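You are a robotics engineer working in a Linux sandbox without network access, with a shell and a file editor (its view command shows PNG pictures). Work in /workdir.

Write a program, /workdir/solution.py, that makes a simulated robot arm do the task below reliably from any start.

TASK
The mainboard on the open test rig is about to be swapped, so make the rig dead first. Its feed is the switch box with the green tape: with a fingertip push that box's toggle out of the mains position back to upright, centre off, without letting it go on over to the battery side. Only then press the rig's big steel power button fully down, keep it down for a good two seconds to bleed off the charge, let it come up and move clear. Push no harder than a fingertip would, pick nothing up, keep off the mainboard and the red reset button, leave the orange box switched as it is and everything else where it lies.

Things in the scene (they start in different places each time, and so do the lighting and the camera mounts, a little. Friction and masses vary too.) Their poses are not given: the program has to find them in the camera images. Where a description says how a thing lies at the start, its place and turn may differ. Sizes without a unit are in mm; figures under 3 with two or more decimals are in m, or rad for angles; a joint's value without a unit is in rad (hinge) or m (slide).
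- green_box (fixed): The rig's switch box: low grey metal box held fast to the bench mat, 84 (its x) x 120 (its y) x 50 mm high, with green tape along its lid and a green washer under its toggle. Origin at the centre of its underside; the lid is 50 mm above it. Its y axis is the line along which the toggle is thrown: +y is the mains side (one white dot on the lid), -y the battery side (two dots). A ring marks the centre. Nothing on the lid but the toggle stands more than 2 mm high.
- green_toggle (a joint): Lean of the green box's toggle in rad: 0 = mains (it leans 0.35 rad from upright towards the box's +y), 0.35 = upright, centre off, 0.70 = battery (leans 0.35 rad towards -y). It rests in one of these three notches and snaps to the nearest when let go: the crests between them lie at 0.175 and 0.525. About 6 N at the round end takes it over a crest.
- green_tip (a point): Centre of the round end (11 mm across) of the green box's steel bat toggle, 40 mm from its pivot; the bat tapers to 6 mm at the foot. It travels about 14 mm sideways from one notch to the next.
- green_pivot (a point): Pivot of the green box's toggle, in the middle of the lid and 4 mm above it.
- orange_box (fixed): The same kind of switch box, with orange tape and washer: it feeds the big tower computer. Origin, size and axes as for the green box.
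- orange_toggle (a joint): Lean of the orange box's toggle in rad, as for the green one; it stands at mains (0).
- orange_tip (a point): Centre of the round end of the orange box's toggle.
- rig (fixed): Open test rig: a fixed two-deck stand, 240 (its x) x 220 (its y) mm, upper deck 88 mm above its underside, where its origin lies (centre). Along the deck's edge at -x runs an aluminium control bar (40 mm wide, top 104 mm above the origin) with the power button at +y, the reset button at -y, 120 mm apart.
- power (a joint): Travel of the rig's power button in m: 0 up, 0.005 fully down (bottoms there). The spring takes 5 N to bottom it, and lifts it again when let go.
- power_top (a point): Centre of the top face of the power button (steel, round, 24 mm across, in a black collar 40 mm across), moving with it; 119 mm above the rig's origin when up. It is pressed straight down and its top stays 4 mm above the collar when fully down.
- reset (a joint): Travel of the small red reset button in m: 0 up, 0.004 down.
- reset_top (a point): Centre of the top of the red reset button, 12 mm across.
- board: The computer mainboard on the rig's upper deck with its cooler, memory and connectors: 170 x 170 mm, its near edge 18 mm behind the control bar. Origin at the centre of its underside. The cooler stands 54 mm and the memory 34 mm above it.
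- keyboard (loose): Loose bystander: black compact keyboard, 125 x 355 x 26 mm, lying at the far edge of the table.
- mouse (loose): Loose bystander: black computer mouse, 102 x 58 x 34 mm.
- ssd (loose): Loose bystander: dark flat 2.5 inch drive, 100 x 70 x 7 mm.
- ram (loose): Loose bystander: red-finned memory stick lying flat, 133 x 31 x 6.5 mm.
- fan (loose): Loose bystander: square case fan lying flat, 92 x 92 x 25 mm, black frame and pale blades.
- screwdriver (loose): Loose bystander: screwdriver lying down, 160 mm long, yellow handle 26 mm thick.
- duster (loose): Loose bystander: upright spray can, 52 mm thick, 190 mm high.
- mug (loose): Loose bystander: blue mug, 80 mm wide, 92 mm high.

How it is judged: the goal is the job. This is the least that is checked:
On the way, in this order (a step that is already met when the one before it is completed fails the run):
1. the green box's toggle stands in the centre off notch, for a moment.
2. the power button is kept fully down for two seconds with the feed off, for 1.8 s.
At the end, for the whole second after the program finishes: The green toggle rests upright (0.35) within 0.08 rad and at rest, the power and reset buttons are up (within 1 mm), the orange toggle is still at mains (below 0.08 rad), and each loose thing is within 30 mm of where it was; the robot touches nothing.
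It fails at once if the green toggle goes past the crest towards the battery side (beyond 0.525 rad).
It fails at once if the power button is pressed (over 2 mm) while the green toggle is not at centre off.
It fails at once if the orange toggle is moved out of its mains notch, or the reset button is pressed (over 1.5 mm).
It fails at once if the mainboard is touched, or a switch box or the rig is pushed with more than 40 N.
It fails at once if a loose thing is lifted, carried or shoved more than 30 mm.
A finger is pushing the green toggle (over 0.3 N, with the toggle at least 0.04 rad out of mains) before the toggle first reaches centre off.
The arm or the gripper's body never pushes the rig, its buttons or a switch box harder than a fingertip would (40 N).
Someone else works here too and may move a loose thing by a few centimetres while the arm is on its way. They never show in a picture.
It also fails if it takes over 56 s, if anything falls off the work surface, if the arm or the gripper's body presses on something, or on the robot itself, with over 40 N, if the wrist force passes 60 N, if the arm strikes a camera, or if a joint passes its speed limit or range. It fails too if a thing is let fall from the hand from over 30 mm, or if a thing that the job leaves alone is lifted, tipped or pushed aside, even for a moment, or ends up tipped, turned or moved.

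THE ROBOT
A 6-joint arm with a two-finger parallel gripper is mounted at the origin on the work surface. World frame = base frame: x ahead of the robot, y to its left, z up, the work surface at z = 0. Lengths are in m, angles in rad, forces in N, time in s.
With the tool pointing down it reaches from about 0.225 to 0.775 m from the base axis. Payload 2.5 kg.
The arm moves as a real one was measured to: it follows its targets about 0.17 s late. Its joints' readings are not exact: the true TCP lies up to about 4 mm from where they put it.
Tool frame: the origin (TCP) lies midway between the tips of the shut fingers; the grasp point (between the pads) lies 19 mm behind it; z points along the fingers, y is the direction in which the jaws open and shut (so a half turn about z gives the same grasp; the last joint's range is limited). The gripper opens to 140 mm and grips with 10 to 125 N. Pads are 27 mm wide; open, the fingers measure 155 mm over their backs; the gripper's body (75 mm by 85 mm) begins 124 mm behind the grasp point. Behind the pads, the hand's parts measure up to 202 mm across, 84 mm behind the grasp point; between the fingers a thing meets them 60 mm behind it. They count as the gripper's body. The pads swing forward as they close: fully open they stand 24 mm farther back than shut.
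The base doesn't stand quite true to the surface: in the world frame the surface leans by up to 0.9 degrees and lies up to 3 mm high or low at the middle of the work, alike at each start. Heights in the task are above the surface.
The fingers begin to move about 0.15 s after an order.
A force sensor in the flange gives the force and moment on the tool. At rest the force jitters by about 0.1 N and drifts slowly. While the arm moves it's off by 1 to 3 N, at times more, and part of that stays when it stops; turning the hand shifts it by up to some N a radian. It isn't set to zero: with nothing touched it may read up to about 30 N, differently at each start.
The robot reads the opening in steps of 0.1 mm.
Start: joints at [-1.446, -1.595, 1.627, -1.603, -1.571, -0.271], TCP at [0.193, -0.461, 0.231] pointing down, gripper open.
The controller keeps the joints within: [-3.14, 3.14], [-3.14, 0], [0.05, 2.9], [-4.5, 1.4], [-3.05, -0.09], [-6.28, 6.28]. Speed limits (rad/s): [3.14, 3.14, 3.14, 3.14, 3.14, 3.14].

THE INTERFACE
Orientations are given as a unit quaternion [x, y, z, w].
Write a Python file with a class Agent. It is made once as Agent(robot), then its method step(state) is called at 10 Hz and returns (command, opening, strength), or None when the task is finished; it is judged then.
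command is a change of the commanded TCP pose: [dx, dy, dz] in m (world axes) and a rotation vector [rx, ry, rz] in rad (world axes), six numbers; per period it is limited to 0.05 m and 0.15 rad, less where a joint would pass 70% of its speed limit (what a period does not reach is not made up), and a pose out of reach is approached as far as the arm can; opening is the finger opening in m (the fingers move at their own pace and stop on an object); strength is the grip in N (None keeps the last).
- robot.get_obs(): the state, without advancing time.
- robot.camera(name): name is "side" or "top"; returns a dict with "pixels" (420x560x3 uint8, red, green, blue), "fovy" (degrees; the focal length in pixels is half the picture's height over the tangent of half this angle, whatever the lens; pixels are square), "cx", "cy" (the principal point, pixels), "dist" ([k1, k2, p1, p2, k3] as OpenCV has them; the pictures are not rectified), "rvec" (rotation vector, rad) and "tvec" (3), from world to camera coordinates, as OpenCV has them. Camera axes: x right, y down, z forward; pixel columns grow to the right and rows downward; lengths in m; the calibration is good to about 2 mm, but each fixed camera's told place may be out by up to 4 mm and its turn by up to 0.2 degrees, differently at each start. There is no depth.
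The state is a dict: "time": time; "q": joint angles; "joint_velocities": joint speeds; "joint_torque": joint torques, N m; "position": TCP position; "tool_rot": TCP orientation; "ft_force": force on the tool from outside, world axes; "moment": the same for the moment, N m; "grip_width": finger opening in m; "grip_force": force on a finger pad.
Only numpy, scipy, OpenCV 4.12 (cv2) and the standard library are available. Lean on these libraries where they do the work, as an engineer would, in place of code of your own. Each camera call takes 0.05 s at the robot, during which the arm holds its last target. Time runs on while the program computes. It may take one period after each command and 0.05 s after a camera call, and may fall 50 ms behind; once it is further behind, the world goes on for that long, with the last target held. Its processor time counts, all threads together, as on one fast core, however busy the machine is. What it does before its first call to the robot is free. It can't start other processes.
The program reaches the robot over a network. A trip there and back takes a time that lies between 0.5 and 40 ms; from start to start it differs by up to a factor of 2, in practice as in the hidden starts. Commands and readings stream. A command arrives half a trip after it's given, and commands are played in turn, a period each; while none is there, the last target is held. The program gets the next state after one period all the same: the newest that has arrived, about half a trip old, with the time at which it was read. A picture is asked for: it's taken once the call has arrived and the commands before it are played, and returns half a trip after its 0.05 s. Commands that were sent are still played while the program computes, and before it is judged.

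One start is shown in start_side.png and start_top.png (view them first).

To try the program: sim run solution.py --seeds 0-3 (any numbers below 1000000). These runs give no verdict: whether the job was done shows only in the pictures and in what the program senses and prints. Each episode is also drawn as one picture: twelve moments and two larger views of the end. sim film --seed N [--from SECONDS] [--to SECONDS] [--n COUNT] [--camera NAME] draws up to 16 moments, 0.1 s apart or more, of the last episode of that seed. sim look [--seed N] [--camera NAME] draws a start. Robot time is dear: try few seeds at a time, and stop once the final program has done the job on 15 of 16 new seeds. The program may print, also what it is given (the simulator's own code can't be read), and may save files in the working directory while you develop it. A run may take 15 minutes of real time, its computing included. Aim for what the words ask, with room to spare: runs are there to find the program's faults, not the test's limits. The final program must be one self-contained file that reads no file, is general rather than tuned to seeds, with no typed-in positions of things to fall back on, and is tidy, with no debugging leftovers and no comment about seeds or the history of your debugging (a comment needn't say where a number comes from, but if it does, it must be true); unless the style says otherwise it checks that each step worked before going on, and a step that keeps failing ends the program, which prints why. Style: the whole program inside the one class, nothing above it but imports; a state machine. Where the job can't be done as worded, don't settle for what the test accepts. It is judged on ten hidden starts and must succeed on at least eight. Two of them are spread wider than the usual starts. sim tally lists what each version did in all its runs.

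View /workdir/start_side.png

View /workdir/start_top.png

```bash
cd /workdir; ls -la; sim --help; sim run --help; sim look --help; sim film --help; nproc; python3 -V
```

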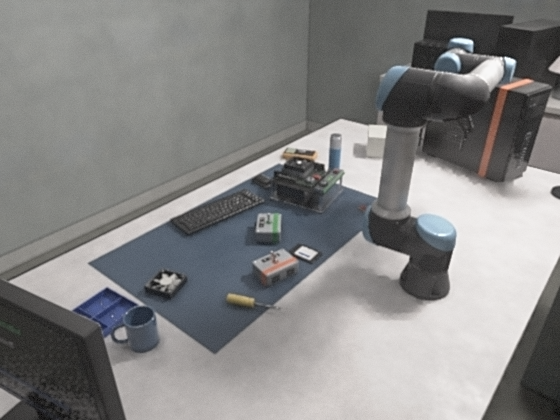

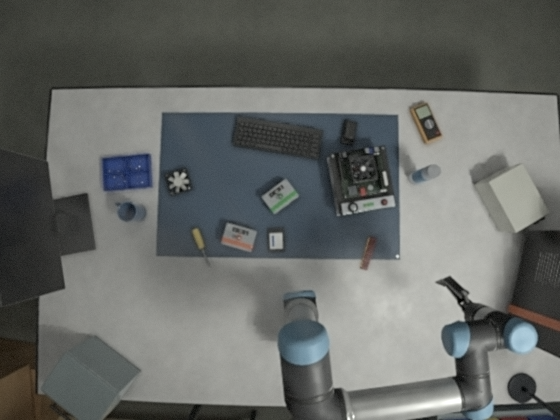

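```text
total 628
drwxr-xr-x  3 agent agent   4096 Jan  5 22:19 .
drwxr-xr-x 23 root  root    4096 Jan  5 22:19 ..
drwxr-xr-x  2 agent agent   4096 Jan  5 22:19 pics
-rw-r--r--  1 agent agent 329866 Jan  1  1970 start_side.png
-rw-r--r--  1 agent agent 297878 Jan  1  1970 start_top.png
usage: sim [-h] {run,look,film,tally} ...

positional arguments:
  {run,look,film,tally}

options:
  -h, --help            show this help message and exit
usage: sim run [-h] [--seeds SEEDS] [--film] program

positional arguments:
  program

options:
  -h, --help     show this help message and exit
  --seeds SEEDS
  --film
usage: sim look [-h] [--seed SEED] [--camera CAMERA]

options:
  -h, --help       show this help message and exit
  --seed SEED
  --camera CAMERA
usage: sim film [-h] [--seed SEED] [--from START] [--to STOP] [--n N]
                [--camera CAMERA]

options:
  -h, --help       show this help message and exit
  --seed SEED
  --from START
  --to STOP
  --n N
  --camera CAMERA
4
Python 3.13.15
```

```bash
cd /workdir; ls pics; sim look --seed 1; sim look --seed 2 --camera top; ls pics; sim tally; python3 -c "
import cv2
a=cv2.imread('start_top.png')[120:280,200:420];b=cv2.imread('start_side.png')[140:300,200:420]
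import numpy as np
cv2.imwrite('z.png',np.vstack([cv2.resize(x,None,fx=5,fy=5,interpolation=cv2.INTER_CUBIC) for x in (a,b)]))"; pip list 2>/dev/null
```

View /workdir/z.png

```text
picture: /workdir/pics/look_1.png
picture: /workdir/pics/look_2.png
look_1.png
look_2.png
no runs yet
```

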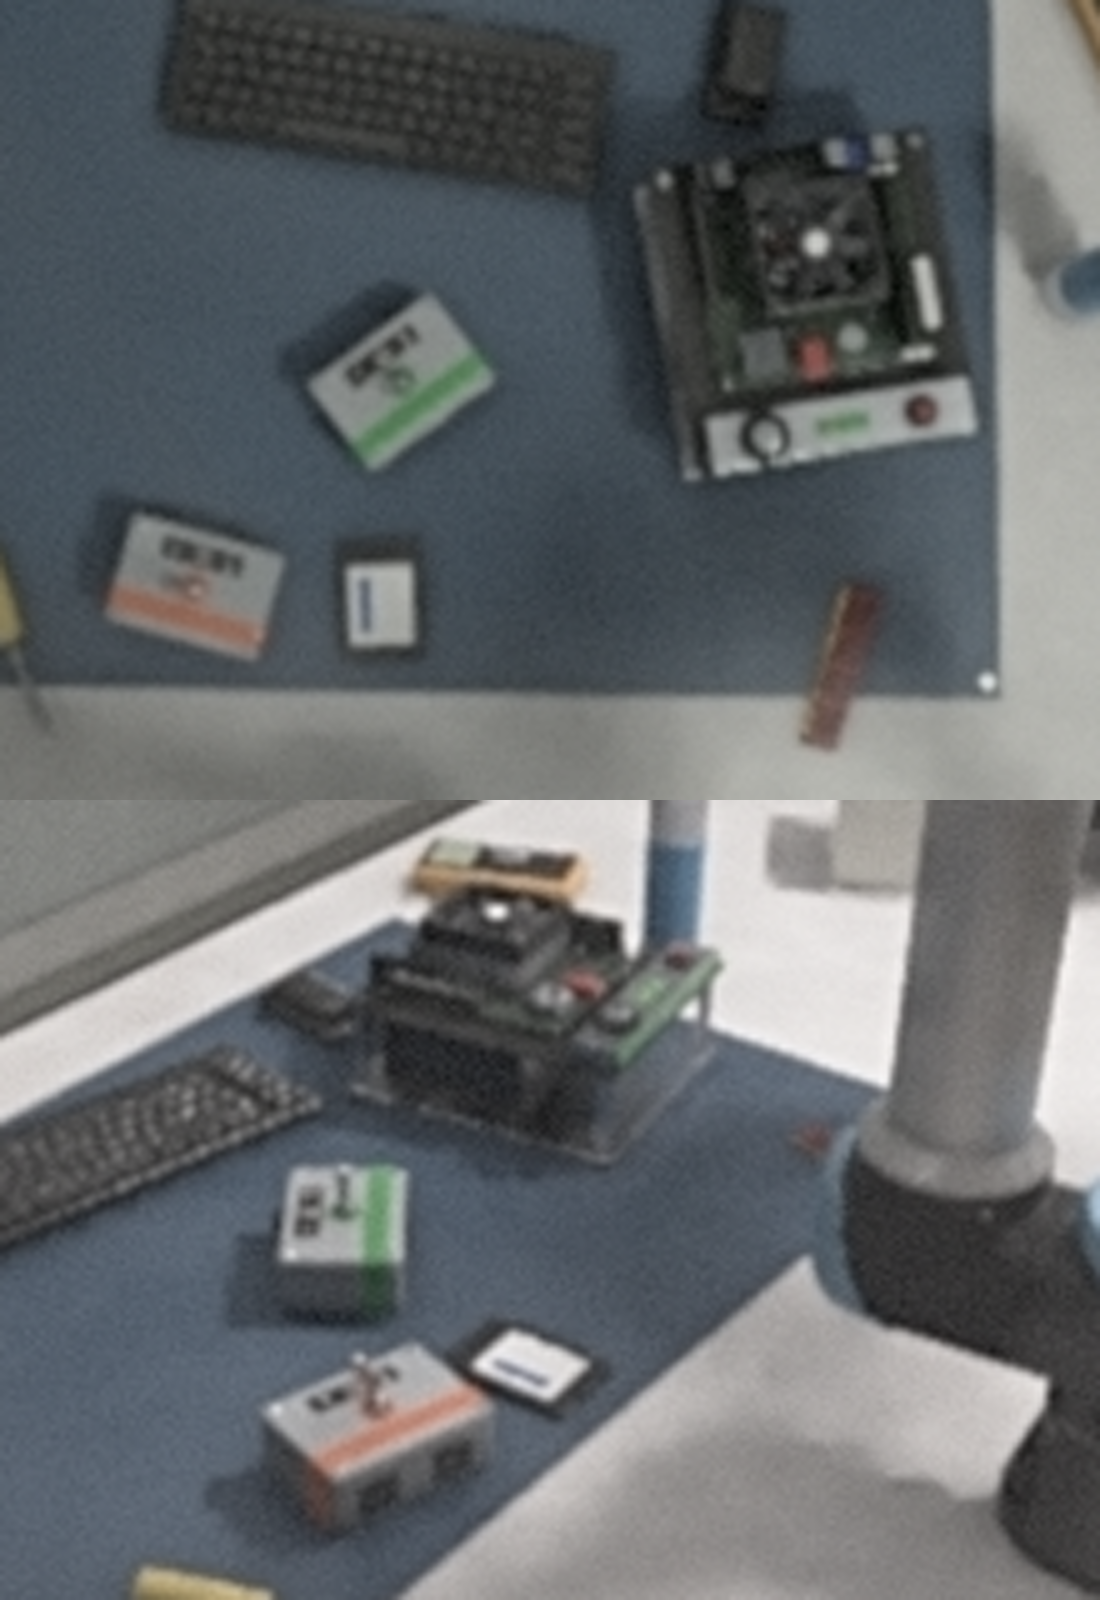

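View /workdir/pics/look_1.png

View /workdir/pics/look_2.png

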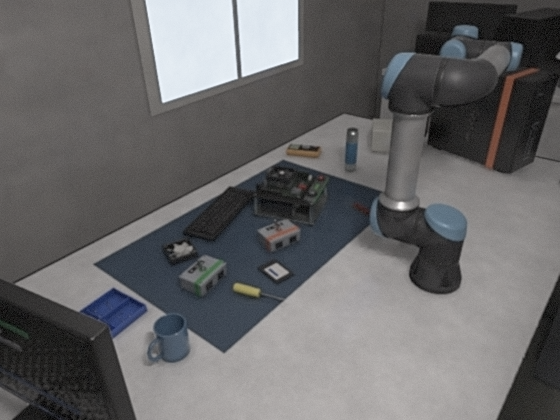

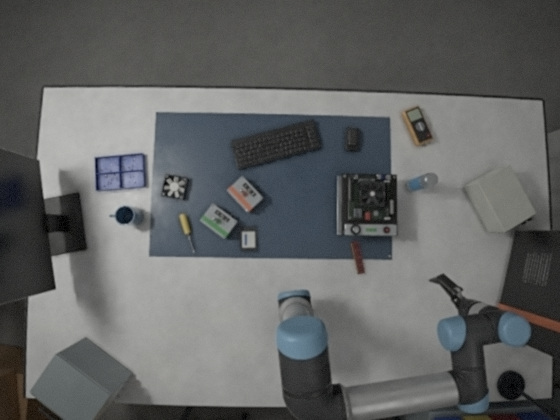

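```bash
cd /workdir; mkdir -p data; cat > cap.py <<'E'
import numpy as np, pickle, time
class Agent:
    def __init__(s, robot): s.r=robot
    def step(s, st):
        d={n:[s.r.camera(n) for _ in range(6)] for n in ('top','side')}
        d['st']=st
        k=int(abs(d['top'][0]['tvec'][0])*1e7)
        pickle.dump(d,open(f'/workdir/data/c_{k}.pkl','wb'))
        print(k,{a:b for a,b in d['top'][0].items() if a!='pixels'},{a:b for a,b in d['side'][0].items() if a!='pixels'},st, s.r.get_obs()['time'])
        return None
E
sim run cap.py --seeds 0-5; ls -lt data pics
```

```bash
cd /workdir; mkdir -p looks; for s in $(seq 10 33); do sim look --seed $s --camera top >/dev/null; cp pics/look_$s.png looks/top_$s.png; done; python3 -c "
import cv2,numpy as np
im=[cv2.resize(cv2.imread(f'looks/top_{s}.png')[100:290,140:450],None,fx=1.3,fy=1.3,interpolation=cv2.INTER_CUBIC) for s in range(10,34)]
cv2.imwrite('z.png',np.vstack([np.hstack(im[i:i+4]) for i in range(0,24,4)]))"
```

View /workdir/z.png

```text
seed 0: ran (2.05 s)
  peaks (forces smoothed over 0.04 s; joint_speed as a share of its limit): {'wrist_N': 0.02, 'joint_speed': 0.0}
  printed:
    768993 {'fovy': 63.62091526457532, 'cx': 279.7275913821841, 'cy': 202.1560860263547, 'dist': array([-0.06218008,  0.        ,  0.        ,  0.        ,  0.        ]), 'rvec': array([ 2.1751247 , -2.18817978,  0.08248898]), 'tvec': array([0.07689939, 0.52853266, 1.31538152])} {'fovy': 49.90830571688246, 'cx': 281.1433778602276, 'cy': 208.87196418495077, 'dist': array([0.01757925, 0.        , 0.        , 0.        , 0.        ]), 'rvec': array([ 0.86090401, -2.33270721,  1.32332972]), 'tvec': array([0.44809247, 0.22788467, 1.35421027])} {'time': 0.0, 'q': array([-1.4463  , -1.5945  ,  1.6272  , -1.6035  , -1.5708  , -0.271308]), 'joint_velocities': array([ 8.57986270e-05, -4.30333976e-04, -1.16073655e-03, -4.15740515e-04,
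           -1.34718481e-03,  1.04634626e-05]), 'joint_torque': array([ 5.38189001e-02, -2.24976284e+01, -2.37107396e+01, -2.68804952e+00,
           -9.37329066e-03,  1.59821561e-02]), 'position': array([ 0.19277902, -0.46135095,  0.23119886]), 'tool_rot': array([ 8.32331201e-01, -5.54278605e-01, -1.90489340e-07,  2.59035358e-06]), 'ft_force': array([ 3.23529288,  5.62669748, -9.38698347]), 'moment': array([ 0.18176251, -0.02304109,  0.0501261 ]), 'grip_force': 0.0, 'grip_width': 0.14003000000000002} 0.7417
seed 1: ran (2.03 s)
  peaks (forces smoothed over 0.04 s; joint_speed as a share of its limit): {'wrist_N': 0.02, 'joint_speed': 0.0}
  printed:
    972052 {'fovy': 63.62091526457532, 'cx': 279.7275913821841, 'cy': 202.1560860263547, 'dist': array([-0.06218008,  0.        ,  0.        ,  0.        ,  0.        ]), 'rvec': array([ 2.1535392 , -2.19796846,  0.08848772]), 'tvec': array([0.09720526, 0.52539646, 1.33454222])} {'fovy': 49.90830571688246, 'cx': 281.1433778602276, 'cy': 208.87196418495077, 'dist': array([0.01757925, 0.        , 0.        , 0.        , 0.        ]), 'rvec': array([ 0.80933469, -2.34496345,  1.30107642]), 'tvec': array([0.46305774, 0.20607479, 1.3738268 ])} {'time': 0.0, 'q': array([-1.4463  , -1.5945  ,  1.6272  , -1.6035  , -1.5708  , -0.271296]), 'joint_velocities': array([-4.54520527e-04, -4.94466558e-05, -1.04549579e-03, -1.23070244e-04,
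            1.56354735e-04,  6.92222153e-04]), 'joint_torque': array([  0.06249943, -22.55011953, -23.6909276 ,  -2.68210484,
             0.03486077,   0.03724709]), 'position': array([ 0.19277902, -0.46135095,  0.23119886]), 'tool_rot': array([ 8.32327875e-01, -5.54283599e-01, -1.90473798e-07,  2.59035472e-06]), 'ft_force': array([ 0.67448199, -5.78585158, -2.43194005]), 'moment': array([0.02290016, 0.00889678, 0.00571631]), 'grip_force': 0.0, 'grip_width': 0.14003000000000002} 0.7333
seed 2: ran (2.02 s)
  peaks (forces smoothed over 0.04 s; joint_speed as a share of its limit): {'wrist_N': 0.02, 'joint_speed': 0.0}
  printed:
    652770 {'fovy': 63.62091526457532, 'cx': 279.7275913821841, 'cy': 202.1560860263547, 'dist': array([-0.06218008,  0.        ,  0.        ,  0.        ,  0.        ]), 'rvec': array([ 2.20696901, -2.17228357,  0.11038704]), 'tvec': array([0.06527702, 0.53240451, 1.34112963])} {'fovy': 49.90830571688246, 'cx': 281.1433778602276, 'cy': 208.87196418495077, 'dist': array([0.01757925, 0.        , 0.        , 0.        , 0.        ]), 'rvec': array([ 0.84934304, -2.34051613,  1.30971955]), 'tvec': array([0.45873935, 0.23377191, 1.38811946])} {'time': 0.0, 'q': array([-1.4463  , -1.5945  ,  1.6272  , -1.6035  , -1.5708  , -0.271296]), 'joint_velocities': array([-0.00055196, -0.00053728,  0.00011859,  0.00019136, -0.00022224,
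           -0.00056406]), 'joint_torque': array([ 5.39627022e-02, -2.25854047e+01, -2.37123039e+01, -2.68884752e+00,
           -5.74108084e-03, -2.88642294e-02]), 'position': array([ 0.19277902, -0.46135095,  0.23119886]), 'tool_rot': array([ 8.32327875e-01, -5.54283599e-01, -1.90473798e-07,  2.59035472e-06]), 'ft_force': array([-0.24718302, -1.8580106 , -8.16789626]), 'moment': array([ 0.05155847, -0.11960203,  0.02737789]), 'grip_force': 0.0, 'grip_width': 0.14003000000000002} 0.7167
seed 3: ran (2.08 s)
  peaks (forces smoothed over 0.04 s; joint_speed as a share of its limit): {'wrist_N': 0.02, 'joint_speed': 0.0}
  printed:
    895972 {'fovy': 63.62091526457532, 'cx': 279.7275913821841, 'cy': 202.1560860263547, 'dist': array([-0.06218008,  0.        ,  0.        ,  0.        ,  0.        ]), 'rvec': array([ 2.21278531, -2.16255391,  0.04535913]), 'tvec': array([0.08959729, 0.5104477 , 1.35254556])} {'fovy': 49.90830571688246, 'cx': 281.1433778602276, 'cy': 208.87196418495077, 'dist': array([0.01757925, 0.        , 0.        , 0.        , 0.        ]), 'rvec': array([ 0.8385165 , -2.32339546,  1.34663203]), 'tvec': array([0.43679428, 0.23541328, 1.37912914])} {'time': 0.0, 'q': array([-1.4463  , -1.5945  ,  1.6272  , -1.6035  , -1.5708  , -0.271296]), 'joint_velocities': array([-0.00068063,  0.00020321, -0.00029277,  0.0003469 , -0.00085004,
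           -0.00038058]), 'joint_torque': array([ 2.04593796e-02, -2.26446872e+01, -2.37213220e+01, -2.64393841e+00,
            1.31483906e-02, -5.77010868e-03]), 'position': array([ 0.19277902, -0.46135095,  0.23119886]), 'tool_rot': array([ 8.32327875e-01, -5.54283599e-01, -1.90473798e-07,  2.59035472e-06]), 'ft_force': array([2.78405881, 0.27309826, 0.81528253]), 'moment': array([-0.01272355, -0.03528085,  0.03033278]), 'grip_force': 0.0, 'grip_width': 0.14003000000000002} 0.775
seed 4: ran (2.05 s)
  peaks (forces smoothed over 0.04 s; joint_speed as a share of its limit): {'wrist_N': 0.02, 'joint_speed': 0.0}
  printed:
    865047 {'fovy': 63.62091526457532, 'cx': 279.7275913821841, 'cy': 202.1560860263547, 'dist': array([-0.06218008,  0.        ,  0.        ,  0.        ,  0.        ]), 'rvec': array([ 2.18150669, -2.15425253,  0.07769687]), 'tvec': array([0.08650474, 0.53362041, 1.33584341])} {'fovy': 49.90830571688246, 'cx': 281.1433778602276, 'cy': 208.87196418495077, 'dist': array([0.01757925, 0.        , 0.        , 0.        , 0.        ]), 'rvec': array([ 0.83040371, -2.36523319,  1.30410967]), 'tvec': array([0.43531714, 0.22430219, 1.3648511 ])} {'time': 0.0, 'q': array([-1.4463  , -1.5945  ,  1.6272  , -1.6035  , -1.5708  , -0.271296]), 'joint_velocities': array([-3.90315494e-04, -2.16013798e-06, -6.00519658e-04, -4.39319361e-04,
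           -1.05631439e-03,  1.96324210e-04]), 'joint_torque': array([ 4.69817108e-02, -2.26164632e+01, -2.37215013e+01, -2.67297336e+00,
           -4.15399260e-02, -2.19346734e-02]), 'position': array([ 0.19277902, -0.46135095,  0.23119886]), 'tool_rot': array([ 8.32327875e-01, -5.54283599e-01, -1.90473798e-07,  2.59035472e-06]), 'ft_force': array([-7.25130486, -0.86510088, -2.04475632]), 'moment': array([-0.03691148,  0.19676416,  0.06722726]), 'grip_force': 0.0, 'grip_width': 0.14003000000000002} 0.75
seed 5: ran (2.09 s)
  peaks (forces smoothed over 0.04 s; joint_speed as a share of its limit): {'wrist_N': 0.02, 'joint_speed': 0.0}
  printed:
    840099 {'fovy': 63.62091526457532, 'cx': 279.7275913821841, 'cy': 202.1560860263547, 'dist': array([-0.06218008,  0.        ,  0.        ,  0.        ,  0.        ]), 'rvec': array([ 2.17511675, -2.20655689,  0.09304467]), 'tvec': array([0.08400992, 0.5164211 , 1.33365877])} {'fovy': 49.90830571688246, 'cx': 281.1433778602276, 'cy': 208.87196418495077, 'dist': array([0.01757925, 0.        , 0.        , 0.        , 0.        ]), 'rvec': array([ 0.80366069, -2.33030303,  1.31241028]), 'tvec': array([0.45484208, 0.22458483, 1.37777468])} {'time': 0.0, 'q': array([-1.4463  , -1.5945  ,  1.6272  , -1.6035  , -1.5708  , -0.271296]), 'joint_velocities': array([-9.26052924e-05,  6.37432564e-04, -7.59203723e-04, -7.87929558e-04,
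           -4.54873469e-04, -1.82161120e-06]), 'joint_torque': array([ 5.09412008e-02, -2.26898288e+01, -2.37615954e+01, -2.65452344e+00,
           -5.22836267e-02,  1.86065526e-02]), 'position': array([ 0.19277902, -0.46135095,  0.23119886]), 'tool_rot': array([ 8.32327875e-01, -5.54283599e-01, -1.90473798e-07,  2.59035472e-06]), 'ft_force': array([ 1.04149899, -6.52858758, -1.36551408]), 'moment': array([-0.46290665, -0.03985855, -0.17688909]), 'grip_force': 0.0, 'grip_width': 0.14003000000000002} 0.7833
6 run
data:
total 49656
-rw-r--r-- 1 agent agent 8471271 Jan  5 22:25 c_865047.pkl
-rw-r--r-- 1 agent agent 8471271 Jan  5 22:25 c_840099.pkl
-rw-r--r-- 1 agent agent 8471271 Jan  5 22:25 c_895972.pkl
-rw-r--r-- 1 agent agent 8471271 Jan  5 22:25 c_768993.pkl
-rw-r--r-- 1 agent agent 8471271 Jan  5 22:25 c_652770.pkl
-rw-r--r-- 1 agent agent 8471271 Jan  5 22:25 c_972052.pkl

pics:
total 624
-rw-r--r-- 1 agent agent 298459 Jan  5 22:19 look_2.png
-rw-r--r-- 1 agent agent 338690 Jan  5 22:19 look_1.png
```

```text
cp: cannot stat 'pics/look_10.png': No such file or directory
cp: cannot stat 'pics/look_11.png': No such file or directory
cp: cannot stat 'pics/look_12.png': No such file or directory
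cp: cannot stat 'pics/look_13.png': No such file or directory
cp: cannot stat 'pics/look_14.png': No such file or directory
cp: cannot stat 'pics/look_15.png': No such file or directory
cp: cannot stat 'pics/look_16.png': No such file or directory
cp: cannot stat 'pics/look_17.png': No such file or directory
cp: cannot stat 'pics/look_18.png': No such file or directory
cp: cannot stat 'pics/look_19.png': No such file or directory
cp: cannot stat 'pics/look_20.png': No such file or directory
cp: cannot stat 'pics/look_21.png': No such file or directory
cp: cannot stat 'pics/look_22.png': No such file or directory
cp: cannot stat 'pics/look_23.png': No such file or directory
cp: cannot stat 'pics/look_24.png': No such file or directory
cp: cannot stat 'pics/look_25.png': No such file or directory
cp: cannot stat 'pics/look_26.png': No such file or directory
cp: cannot stat 'pics/look_27.png': No such file or directory
cp: cannot stat 'pics/look_28.png': No such file or directory
cp: cannot stat 'pics/look_29.png': No such file or directory
cp: cannot stat 'pics/look_30.png': No such file or directory
cp: cannot stat 'pics/look_31.png': No such file or directory
cp: cannot stat 'pics/look_32.png': No such file or directory
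cp: cannot stat 'pics/look_33.png': No such file or directory
[ WARN:0@0.007] global loadsave.cpp:275 findDecoder imread_('looks/top_10.png'): can't open/read file: check file path/integrity
Traceback (most recent call last):
  File "<string>", line 3, in <module>
    im=[cv2.resize(cv2.imread(f'looks/top_{s}.png')[100:290,140:450],None,fx=1.3,fy=1.3,interpolation=cv2.INTER_CUBIC) for s in range(10,34)]
                   ~~~~~~~~~~~~~~~~~~~~~~~~~~~~~~~~^^^^^^^^^^^^^^^^^
TypeError: 'NoneType' object is not subscriptable
```

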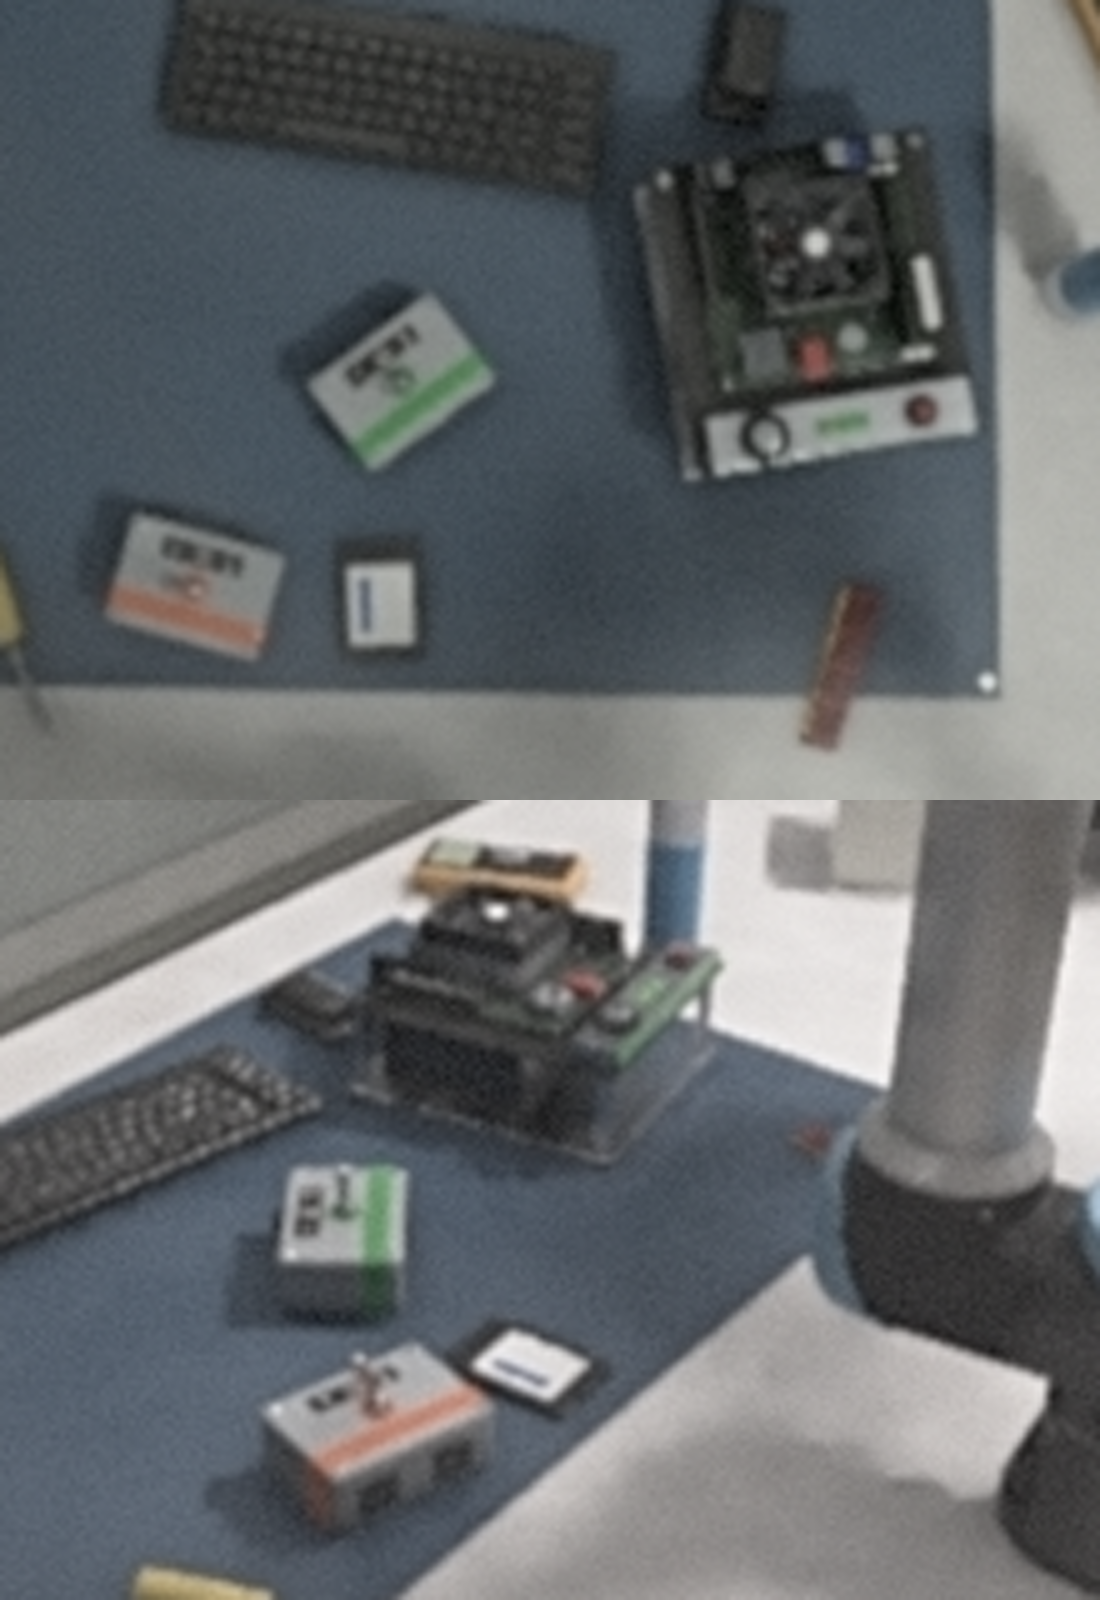

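```bash
cd /workdir; ls -lt pics | head -40; sim look --seed 10 --camera top
```

```text
total 7620
-rw-r--r-- 1 agent agent 295215 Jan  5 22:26 look_26.png
-rw-r--r-- 1 agent agent 297710 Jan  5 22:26 look_25.png
-rw-r--r-- 1 agent agent 294868 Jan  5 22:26 look_24.png
-rw-r--r-- 1 agent agent 297929 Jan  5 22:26 look_23.png
-rw-r--r-- 1 agent agent 295151 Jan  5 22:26 look_22.png
-rw-r--r-- 1 agent agent 295991 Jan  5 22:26 look_21.png
-rw-r--r-- 1 agent agent 299609 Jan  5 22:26 look_20.png
-rw-r--r-- 1 agent agent 291494 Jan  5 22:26 look_19.png
-rw-r--r-- 1 agent agent 297831 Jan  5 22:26 look_18.png
-rw-r--r-- 1 agent agent 295697 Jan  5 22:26 look_17.png
-rw-r--r-- 1 agent agent 297893 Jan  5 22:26 look_16.png
-rw-r--r-- 1 agent agent 292681 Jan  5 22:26 look_15.png
-rw-r--r-- 1 agent agent 297881 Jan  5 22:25 look_14.png
-rw-r--r-- 1 agent agent 299786 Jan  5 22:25 look_13.png
-rw-r--r-- 1 agent agent 294983 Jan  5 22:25 look_12.png
-rw-r--r-- 1 agent agent 302329 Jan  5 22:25 look_11.png
-rw-r--r-- 1 agent agent 289680 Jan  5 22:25 look_10.png
-rw-r--r-- 1 agent agent 293302 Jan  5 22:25 look_9.png
-rw-r--r-- 1 agent agent 290189 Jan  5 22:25 look_8.png
-rw-r--r-- 1 agent agent 303685 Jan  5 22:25 look_7.png
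-rw-r--r-- 1 agent agent 293445 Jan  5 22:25 look_6.png
-rw-r--r-- 1 agent agent 295267 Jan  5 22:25 look_5.png
-rw-r--r-- 1 agent agent 299989 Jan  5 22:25 look_4.png
-rw-r--r-- 1 agent agent 295022 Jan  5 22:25 look_3.png
-rw-r--r-- 1 agent agent 298459 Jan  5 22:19 look_2.png
-rw-r--r-- 1 agent agent 338690 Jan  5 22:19 look_1.png
picture: /workdir/pics/look_27.png
```

```bash
cd /workdir; for s in $(seq 10 33); do cp pics/look_$((s-7)).png looks/top_$s.png; done; python3 -c "
import cv2,numpy as np
im=[cv2.resize(cv2.imread(f'looks/top_{s}.png')[100:290,140:450],None,fx=1.3,fy=1.3,interpolation=cv2.INTER_CUBIC) for s in range(10,34)]
cv2.imwrite('z.png',np.vstack([np.hstack(im[i:i+4]) for i in range(0,24,4)]))"
cd data; i=0; for k in 768993 972052 652770 895972 865047 840099; do mv c_$k.pkl s$i.pkl; i=$((i+1)); done
```

View /workdir/z.png

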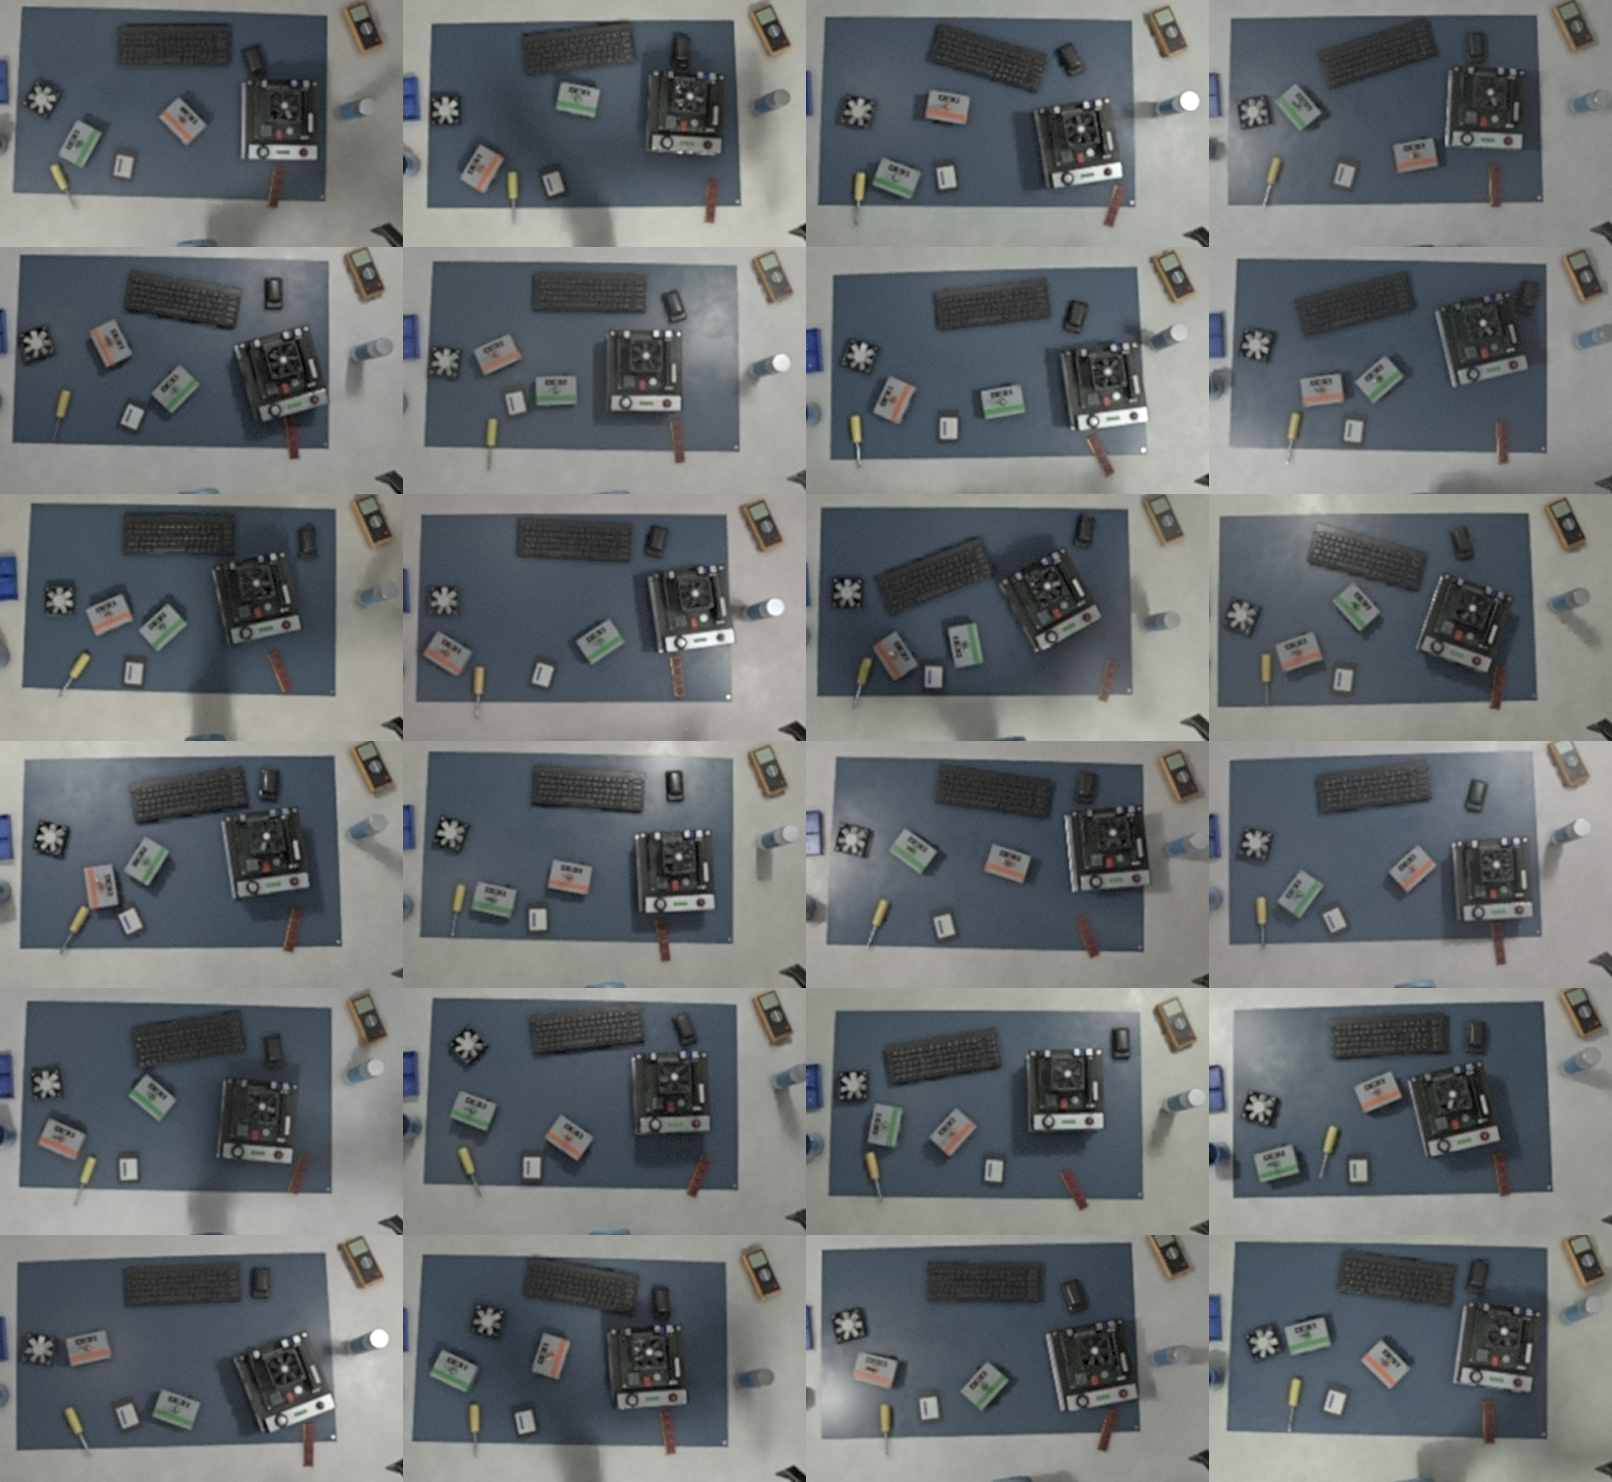

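```bash
cd /workdir; cat > u.py <<'E'
import numpy as np, cv2, pickle
def load(f):
    d=pickle.load(open(f,'rb')); o={}
    for n in('top','side'):
        c=dict(d[n][0]); c['pixels']=np.mean([x['pixels'] for x in d[n]],0).astype(np.float32); o[n]=c
    return o
def K(c):
    f=210/np.tan(np.radians(c['fovy'])/2); return np.array([[f,0,c['cx']],[0,f,c['cy']],[0,0,1]])
def proj(c,P):
    P=np.asarray(P,float)
    return cv2.projectPoints(P.reshape(-1,3),c['rvec'],c['tvec'],K(c),c['dist'])[0].reshape(P.shape[:-1]+(2,))
def ortho(c,x,y,yaw,z,hx,hy,res):
    u,v=np.meshgrid(np.arange(hx,-hx-1e-9,-res),np.arange(hy,-hy-1e-9,-res),indexing='ij')
    P=np.stack([x+u*np.cos(yaw)-v*np.sin(yaw),y+u*np.sin(yaw)+v*np.cos(yaw),u*0+z],-1)
    m=proj(c,P).astype(np.float32)
    return cv2.remap(c['pixels'],m,None,cv2.INTER_CUBIC),P
E
cat > a.py <<'E'
from u import *
rows=[]
for s in range(6):
    d=load(f'data/s{s}.pkl')
    for n in d:
        R=cv2.Rodrigues(d[n]['rvec'])[0]; print(n,(-R.T@d[n]['tvec']).round(3),end=' ')
    im,P=ortho(d['top'],.5,0,0,.05,.3,.55,.002)
    g=im[...,1]-np.maximum(im[...,0],im[...,2])
    n,l,st,_=cv2.connectedComponentsWithStats((g>15).astype(np.uint8))
    k=1+np.argmax(st[1:,4]); p=P[l==k][:,:2]; c=p.mean(0); a=np.linalg.svd(p-c)[2][0]
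    if a[1]<0:a=-a
    yaw=np.arctan2(-a[0],a[1]); c=c+.026*np.array([np.cos(yaw),np.sin(yaw)]); print(c,yaw)
    rows.append(np.vstack([ortho(d[n],*c,yaw,.05,.08,.08,.0005)[0] for n in d]))
cv2.imwrite('z.png',np.vstack([np.hstack(rows[:3]),np.hstack(rows[3:])])[...,::-1]*1.2)
E
python3 a.py
```

View /workdir/z.png

```text
top [0.427 0.072 1.352] side [-0.315  1.094  0.889] [0.50509695 0.32870465] 0.9061401935711904
top [0.412 0.082 1.375] side [-0.316  1.108  0.903] [0.54264986 0.44691236] 0.14999214481269021
top [0.421 0.1   1.378] side [-0.32   1.111  0.925] [0.45318019 0.31130319] -0.617292628388592
top [0.435 0.083 1.379] side [-0.336  1.116  0.889] [0.48903422 0.35161065] -0.16026293145514509
top [0.412 0.069 1.379] side [-0.3    1.082  0.918] [0.36838594 0.39640443] -0.1841102704627503
top [0.42  0.095 1.366] side [-0.332  1.105  0.908] [0.5804213 0.0926915] -0.9318547913168058
[ WARN:0@0.592] global loadsave.cpp:1063 imwrite_ Unsupported depth image for selected encoder is fallbacked to CV_8U.
```

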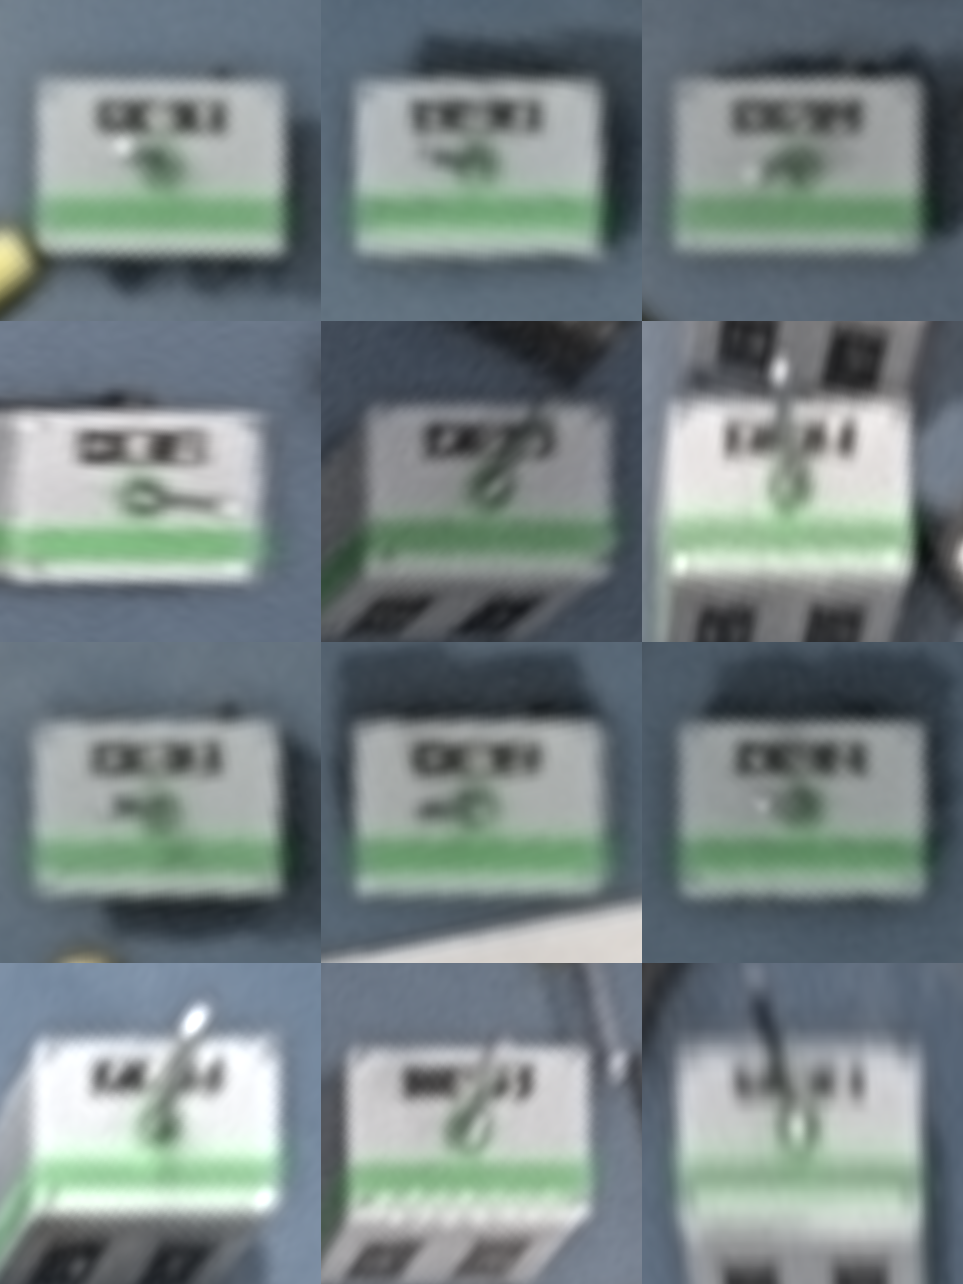

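```bash
cd /workdir; cat > a.py <<'E'
from u import *
rows=[]
for s in range(6):
    d=load(f'data/s{s}.pkl')
    im,P=ortho(d['top'],.5,-.25,0,.104,.3,.2,.002)
    g=im[...,1]-np.maximum(im[...,0],im[...,2])
    n,l,st,_=cv2.connectedComponentsWithStats((g>17).astype(np.uint8))
    k=1+np.argmax(st[1:,4]); p=P[l==k][:,:2]; c=p.mean(0); a=np.linalg.svd(p-c)[2][0]
    if a[1]<0:a=-a
    yaw=np.arctan2(-a[0],a[1]); print(c,yaw)
    rows.append(np.hstack([ortho(d[n],*c,yaw,.104,.06,.14,.0005)[0] for n in d]))
cv2.imwrite('z.png',np.clip(np.vstack(rows)[...,::-1]*1.2,0,255).astype(np.uint8))
E
python3 a.py
```

View /workdir/z.png

```text
[ 0.501 -0.278] -0.0
[ 0.50767308 -0.09863462] 0.3249039131230432
[ 0.42656522 -0.27430435] 0.00011057054220464256
[ 0.56835052 -0.22783505] 0.4403835782265333
Traceback (most recent call last):
  File "/workdir/a.py", line 8, in <module>
    k=1+np.argmax(st[1:,4]); p=P[l==k][:,:2]; c=p.mean(0); a=np.linalg.svd(p-c)[2][0]
        ~~~~~~~~~^^^^^^^^^^
ValueError: attempt to get argmax of an empty sequence
```

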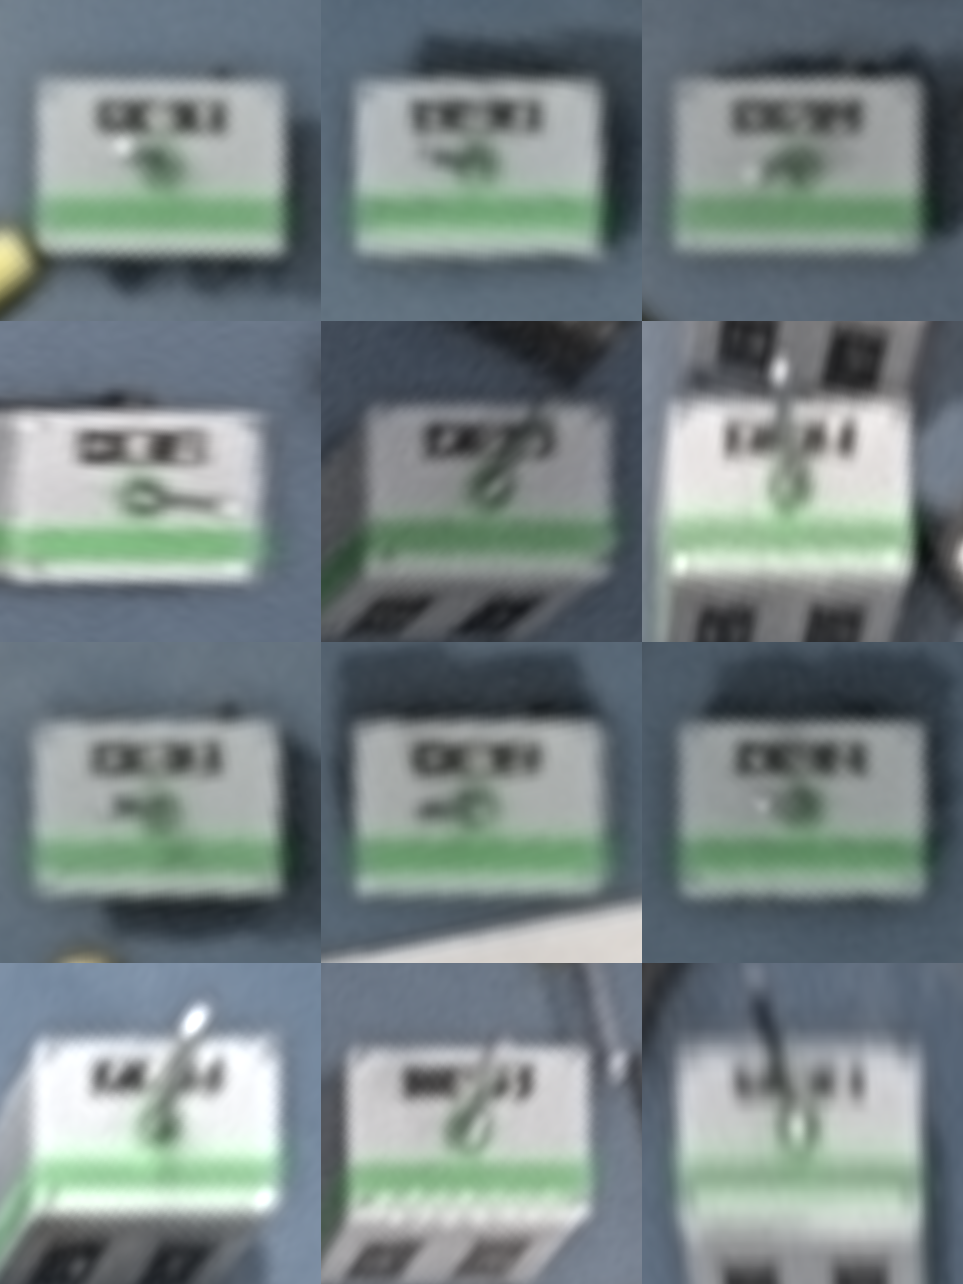

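```bash
cd /workdir; cat > v.py <<'E'
from u import *
from scipy.optimize import minimize
import time,sys,glob
MAT,GREY,GREEN,BLACK,RED=(65,80,95),(150,152,150),(95,145,95),(40,42,40),(110,50,55)
LID=dict(z=.05,half=(.054,.072),ground=MAT,shapes=[('rect',0,0,.042,.06,GREY),('rect',-.026,0,.009,.06,GREEN),('rect',.022,0,.007,.032,(70,70,70)),('disc',0,0,.01,.01,(85,115,85))])
BAR=dict(z=.104,half=(.03,.112),ground=(50,55,58),shapes=[('rect',0,0,.02,.102,GREY),('disc',0,.06,.02,.02,BLACK),('disc',0,.06,.012,.012,GREY),('rect',0,0,.006,.02,GREEN),('disc',0,-.06,.012,.012,(70,40,40)),('disc',0,-.06,.006,.006,RED)])
def grid(hx,hy,res):
    nx,ny=round(hx/res),round(hy/res)
    return np.meshgrid(np.arange(nx,-nx-1,-1)*res,np.arange(ny,-ny-1,-1)*res,indexing='ij')
def feat(im):
    return cv2.transform(im.astype(np.float32),np.array([[1/3,1/3,1/3],[1.5,-1.5,0],[.5,.5,-1]],np.float32))
def draw(m,res):
    u,v=grid(*m['half'],res); acc=0
    for du in(-1/3,0,1/3):
      for dv in(-1/3,0,1/3):
        im=np.zeros(u.shape+(3,),np.float32)+np.float32(m['ground'])
        for k,x,y,a,b,c in m['shapes']:
            d=np.linalg.norm([(u+du*res-x)/a,(v+dv*res-y)/b],ord=2 if k=='disc' else np.inf,axis=0); im[d<=1]=c
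        acc=acc+im/9
    return feat(cv2.GaussianBlur(acc,(0,0),.0025/res))
def search(c,m):
    res=.004; im,P=ortho(c,.5,0,0,m['z'],.4,.76,res); im=feat(im); T=draw(m,res); h,w=T.shape[:2]; n=int(np.hypot(h,w))//2*2+1
    out=[]
    for deg in range(0,360,6):
        M=cv2.getRotationMatrix2D((w//2,h//2),deg,1); M[:,2]+=[n//2-w//2,n//2-h//2]
        t=cv2.warpAffine(T,M,(n,n),borderMode=cv2.BORDER_REPLICATE); k=cv2.warpAffine(np.ones((h,w),np.uint8),M,(n,n),flags=cv2.INTER_NEAREST)
        r=np.nan_to_num(cv2.matchTemplate(im,t,cv2.TM_CCOEFF_NORMED,mask=k),posinf=0); _,s,_,(j,i)=cv2.minMaxLoc(r)
        out.append((s,*P[i+n//2,j+n//2,:2],np.radians(deg)))
    out.sort(reverse=True); b=out[0]
    sec=[o for o in out if np.hypot(o[1]-b[1],o[2]-b[2])>.04 or np.cos(o[3]-b[3])<.7][0]
    return b,sec
def refine(c,m,p):
    T=draw(m,.002); T=T-T.mean((0,1)); T/=np.linalg.norm(T)
    def f(q):
        a=feat(ortho(c,*q,m['z'],*m['half'],.002)[0]); a-=a.mean((0,1)); return -(a*T).sum()/np.linalg.norm(a)
    r=minimize(f,p,method='Nelder-Mead',options=dict(initial_simplex=np.vstack([p,p+np.diag([.003,.003,.04])]),xatol=2e-4,fatol=1e-4))
    return r.x,-r.fun
if __name__=='__main__':
  rows=[]
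  for s in range(6):
    d=load(f'data/s{s}.pkl')
    for m in(LID,BAR):
        t=time.process_time(); b,sec=search(d['top'],m); p,sc=refine(d['top'],m,np.array(b[1:])); p2,s2=refine(d['side'],m,p)
        print(s,np.round([b[0],sec[0],sc,s2],2),p.round(4),(p2-p).round(4),round(time.process_time()-t,2))
    rows.append(np.hstack([ortho(d[n],*p,.104,.06,.14,.0005)[0] for n in d]))
  cv2.imwrite('z.png',np.clip(np.vstack(rows)[...,::-1]*1.2,0,255).astype(np.uint8))
E
python3 v.py
```

View /workdir/z.png

```text
0 [0.84 0.64 0.85 0.86] [0.5044 0.3275 0.9071] [-0.0126  0.0035  0.0001] 1.98
0 [0.85 0.63 0.85 0.47] [ 0.5003 -0.2727  0.006 ] [-0.0152  0.0164  0.0182] 2.14
1 [0.84 0.65 0.85 0.84] [0.5402 0.4494 0.1456] [-0.0006 -0.0064  0.0015] 1.99
1 [0.89 0.67 0.92 0.54] [ 0.5067 -0.096   0.3349] [-0.0077  0.003  -0.0052] 2.14
2 [0.84 0.65 0.85 0.8 ] [0.454  0.3153 5.6584] [ 0.0014  0.0041 -0.0064] 1.92
2 [0.85 0.65 0.87 0.26] [ 0.4268 -0.2708  0.002 ] [-0.0035  0.0256  0.0449] 2.09
3 [0.84 0.64 0.86 0.83] [0.4882 0.3547 6.1285] [ 0.0012 -0.0007  0.0021] 2.0
3 [0.94 0.74 0.95 0.25] [ 0.5673 -0.2268  0.4254] [-0.0001  0.007   0.0595] 2.12
4 [0.82 0.62 0.85 0.79] [0.367  0.3983 6.1185] [-0.001   0.0052 -0.0127] 1.95
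4 [0.83 0.66 0.88 0.24] [ 0.4355 -0.1623  0.1749] [-0.0041  0.0154  0.0105] 2.16
5 [0.87 0.64 0.87 0.7 ] [0.5797 0.0948 5.3546] [-0.0003  0.0024 -0.003 ] 2.02
5 [0.84 0.65 0.85 0.33] [ 0.4853 -0.1737  6.074 ] [-0.0101  0.0141  0.1404] 2.19
```

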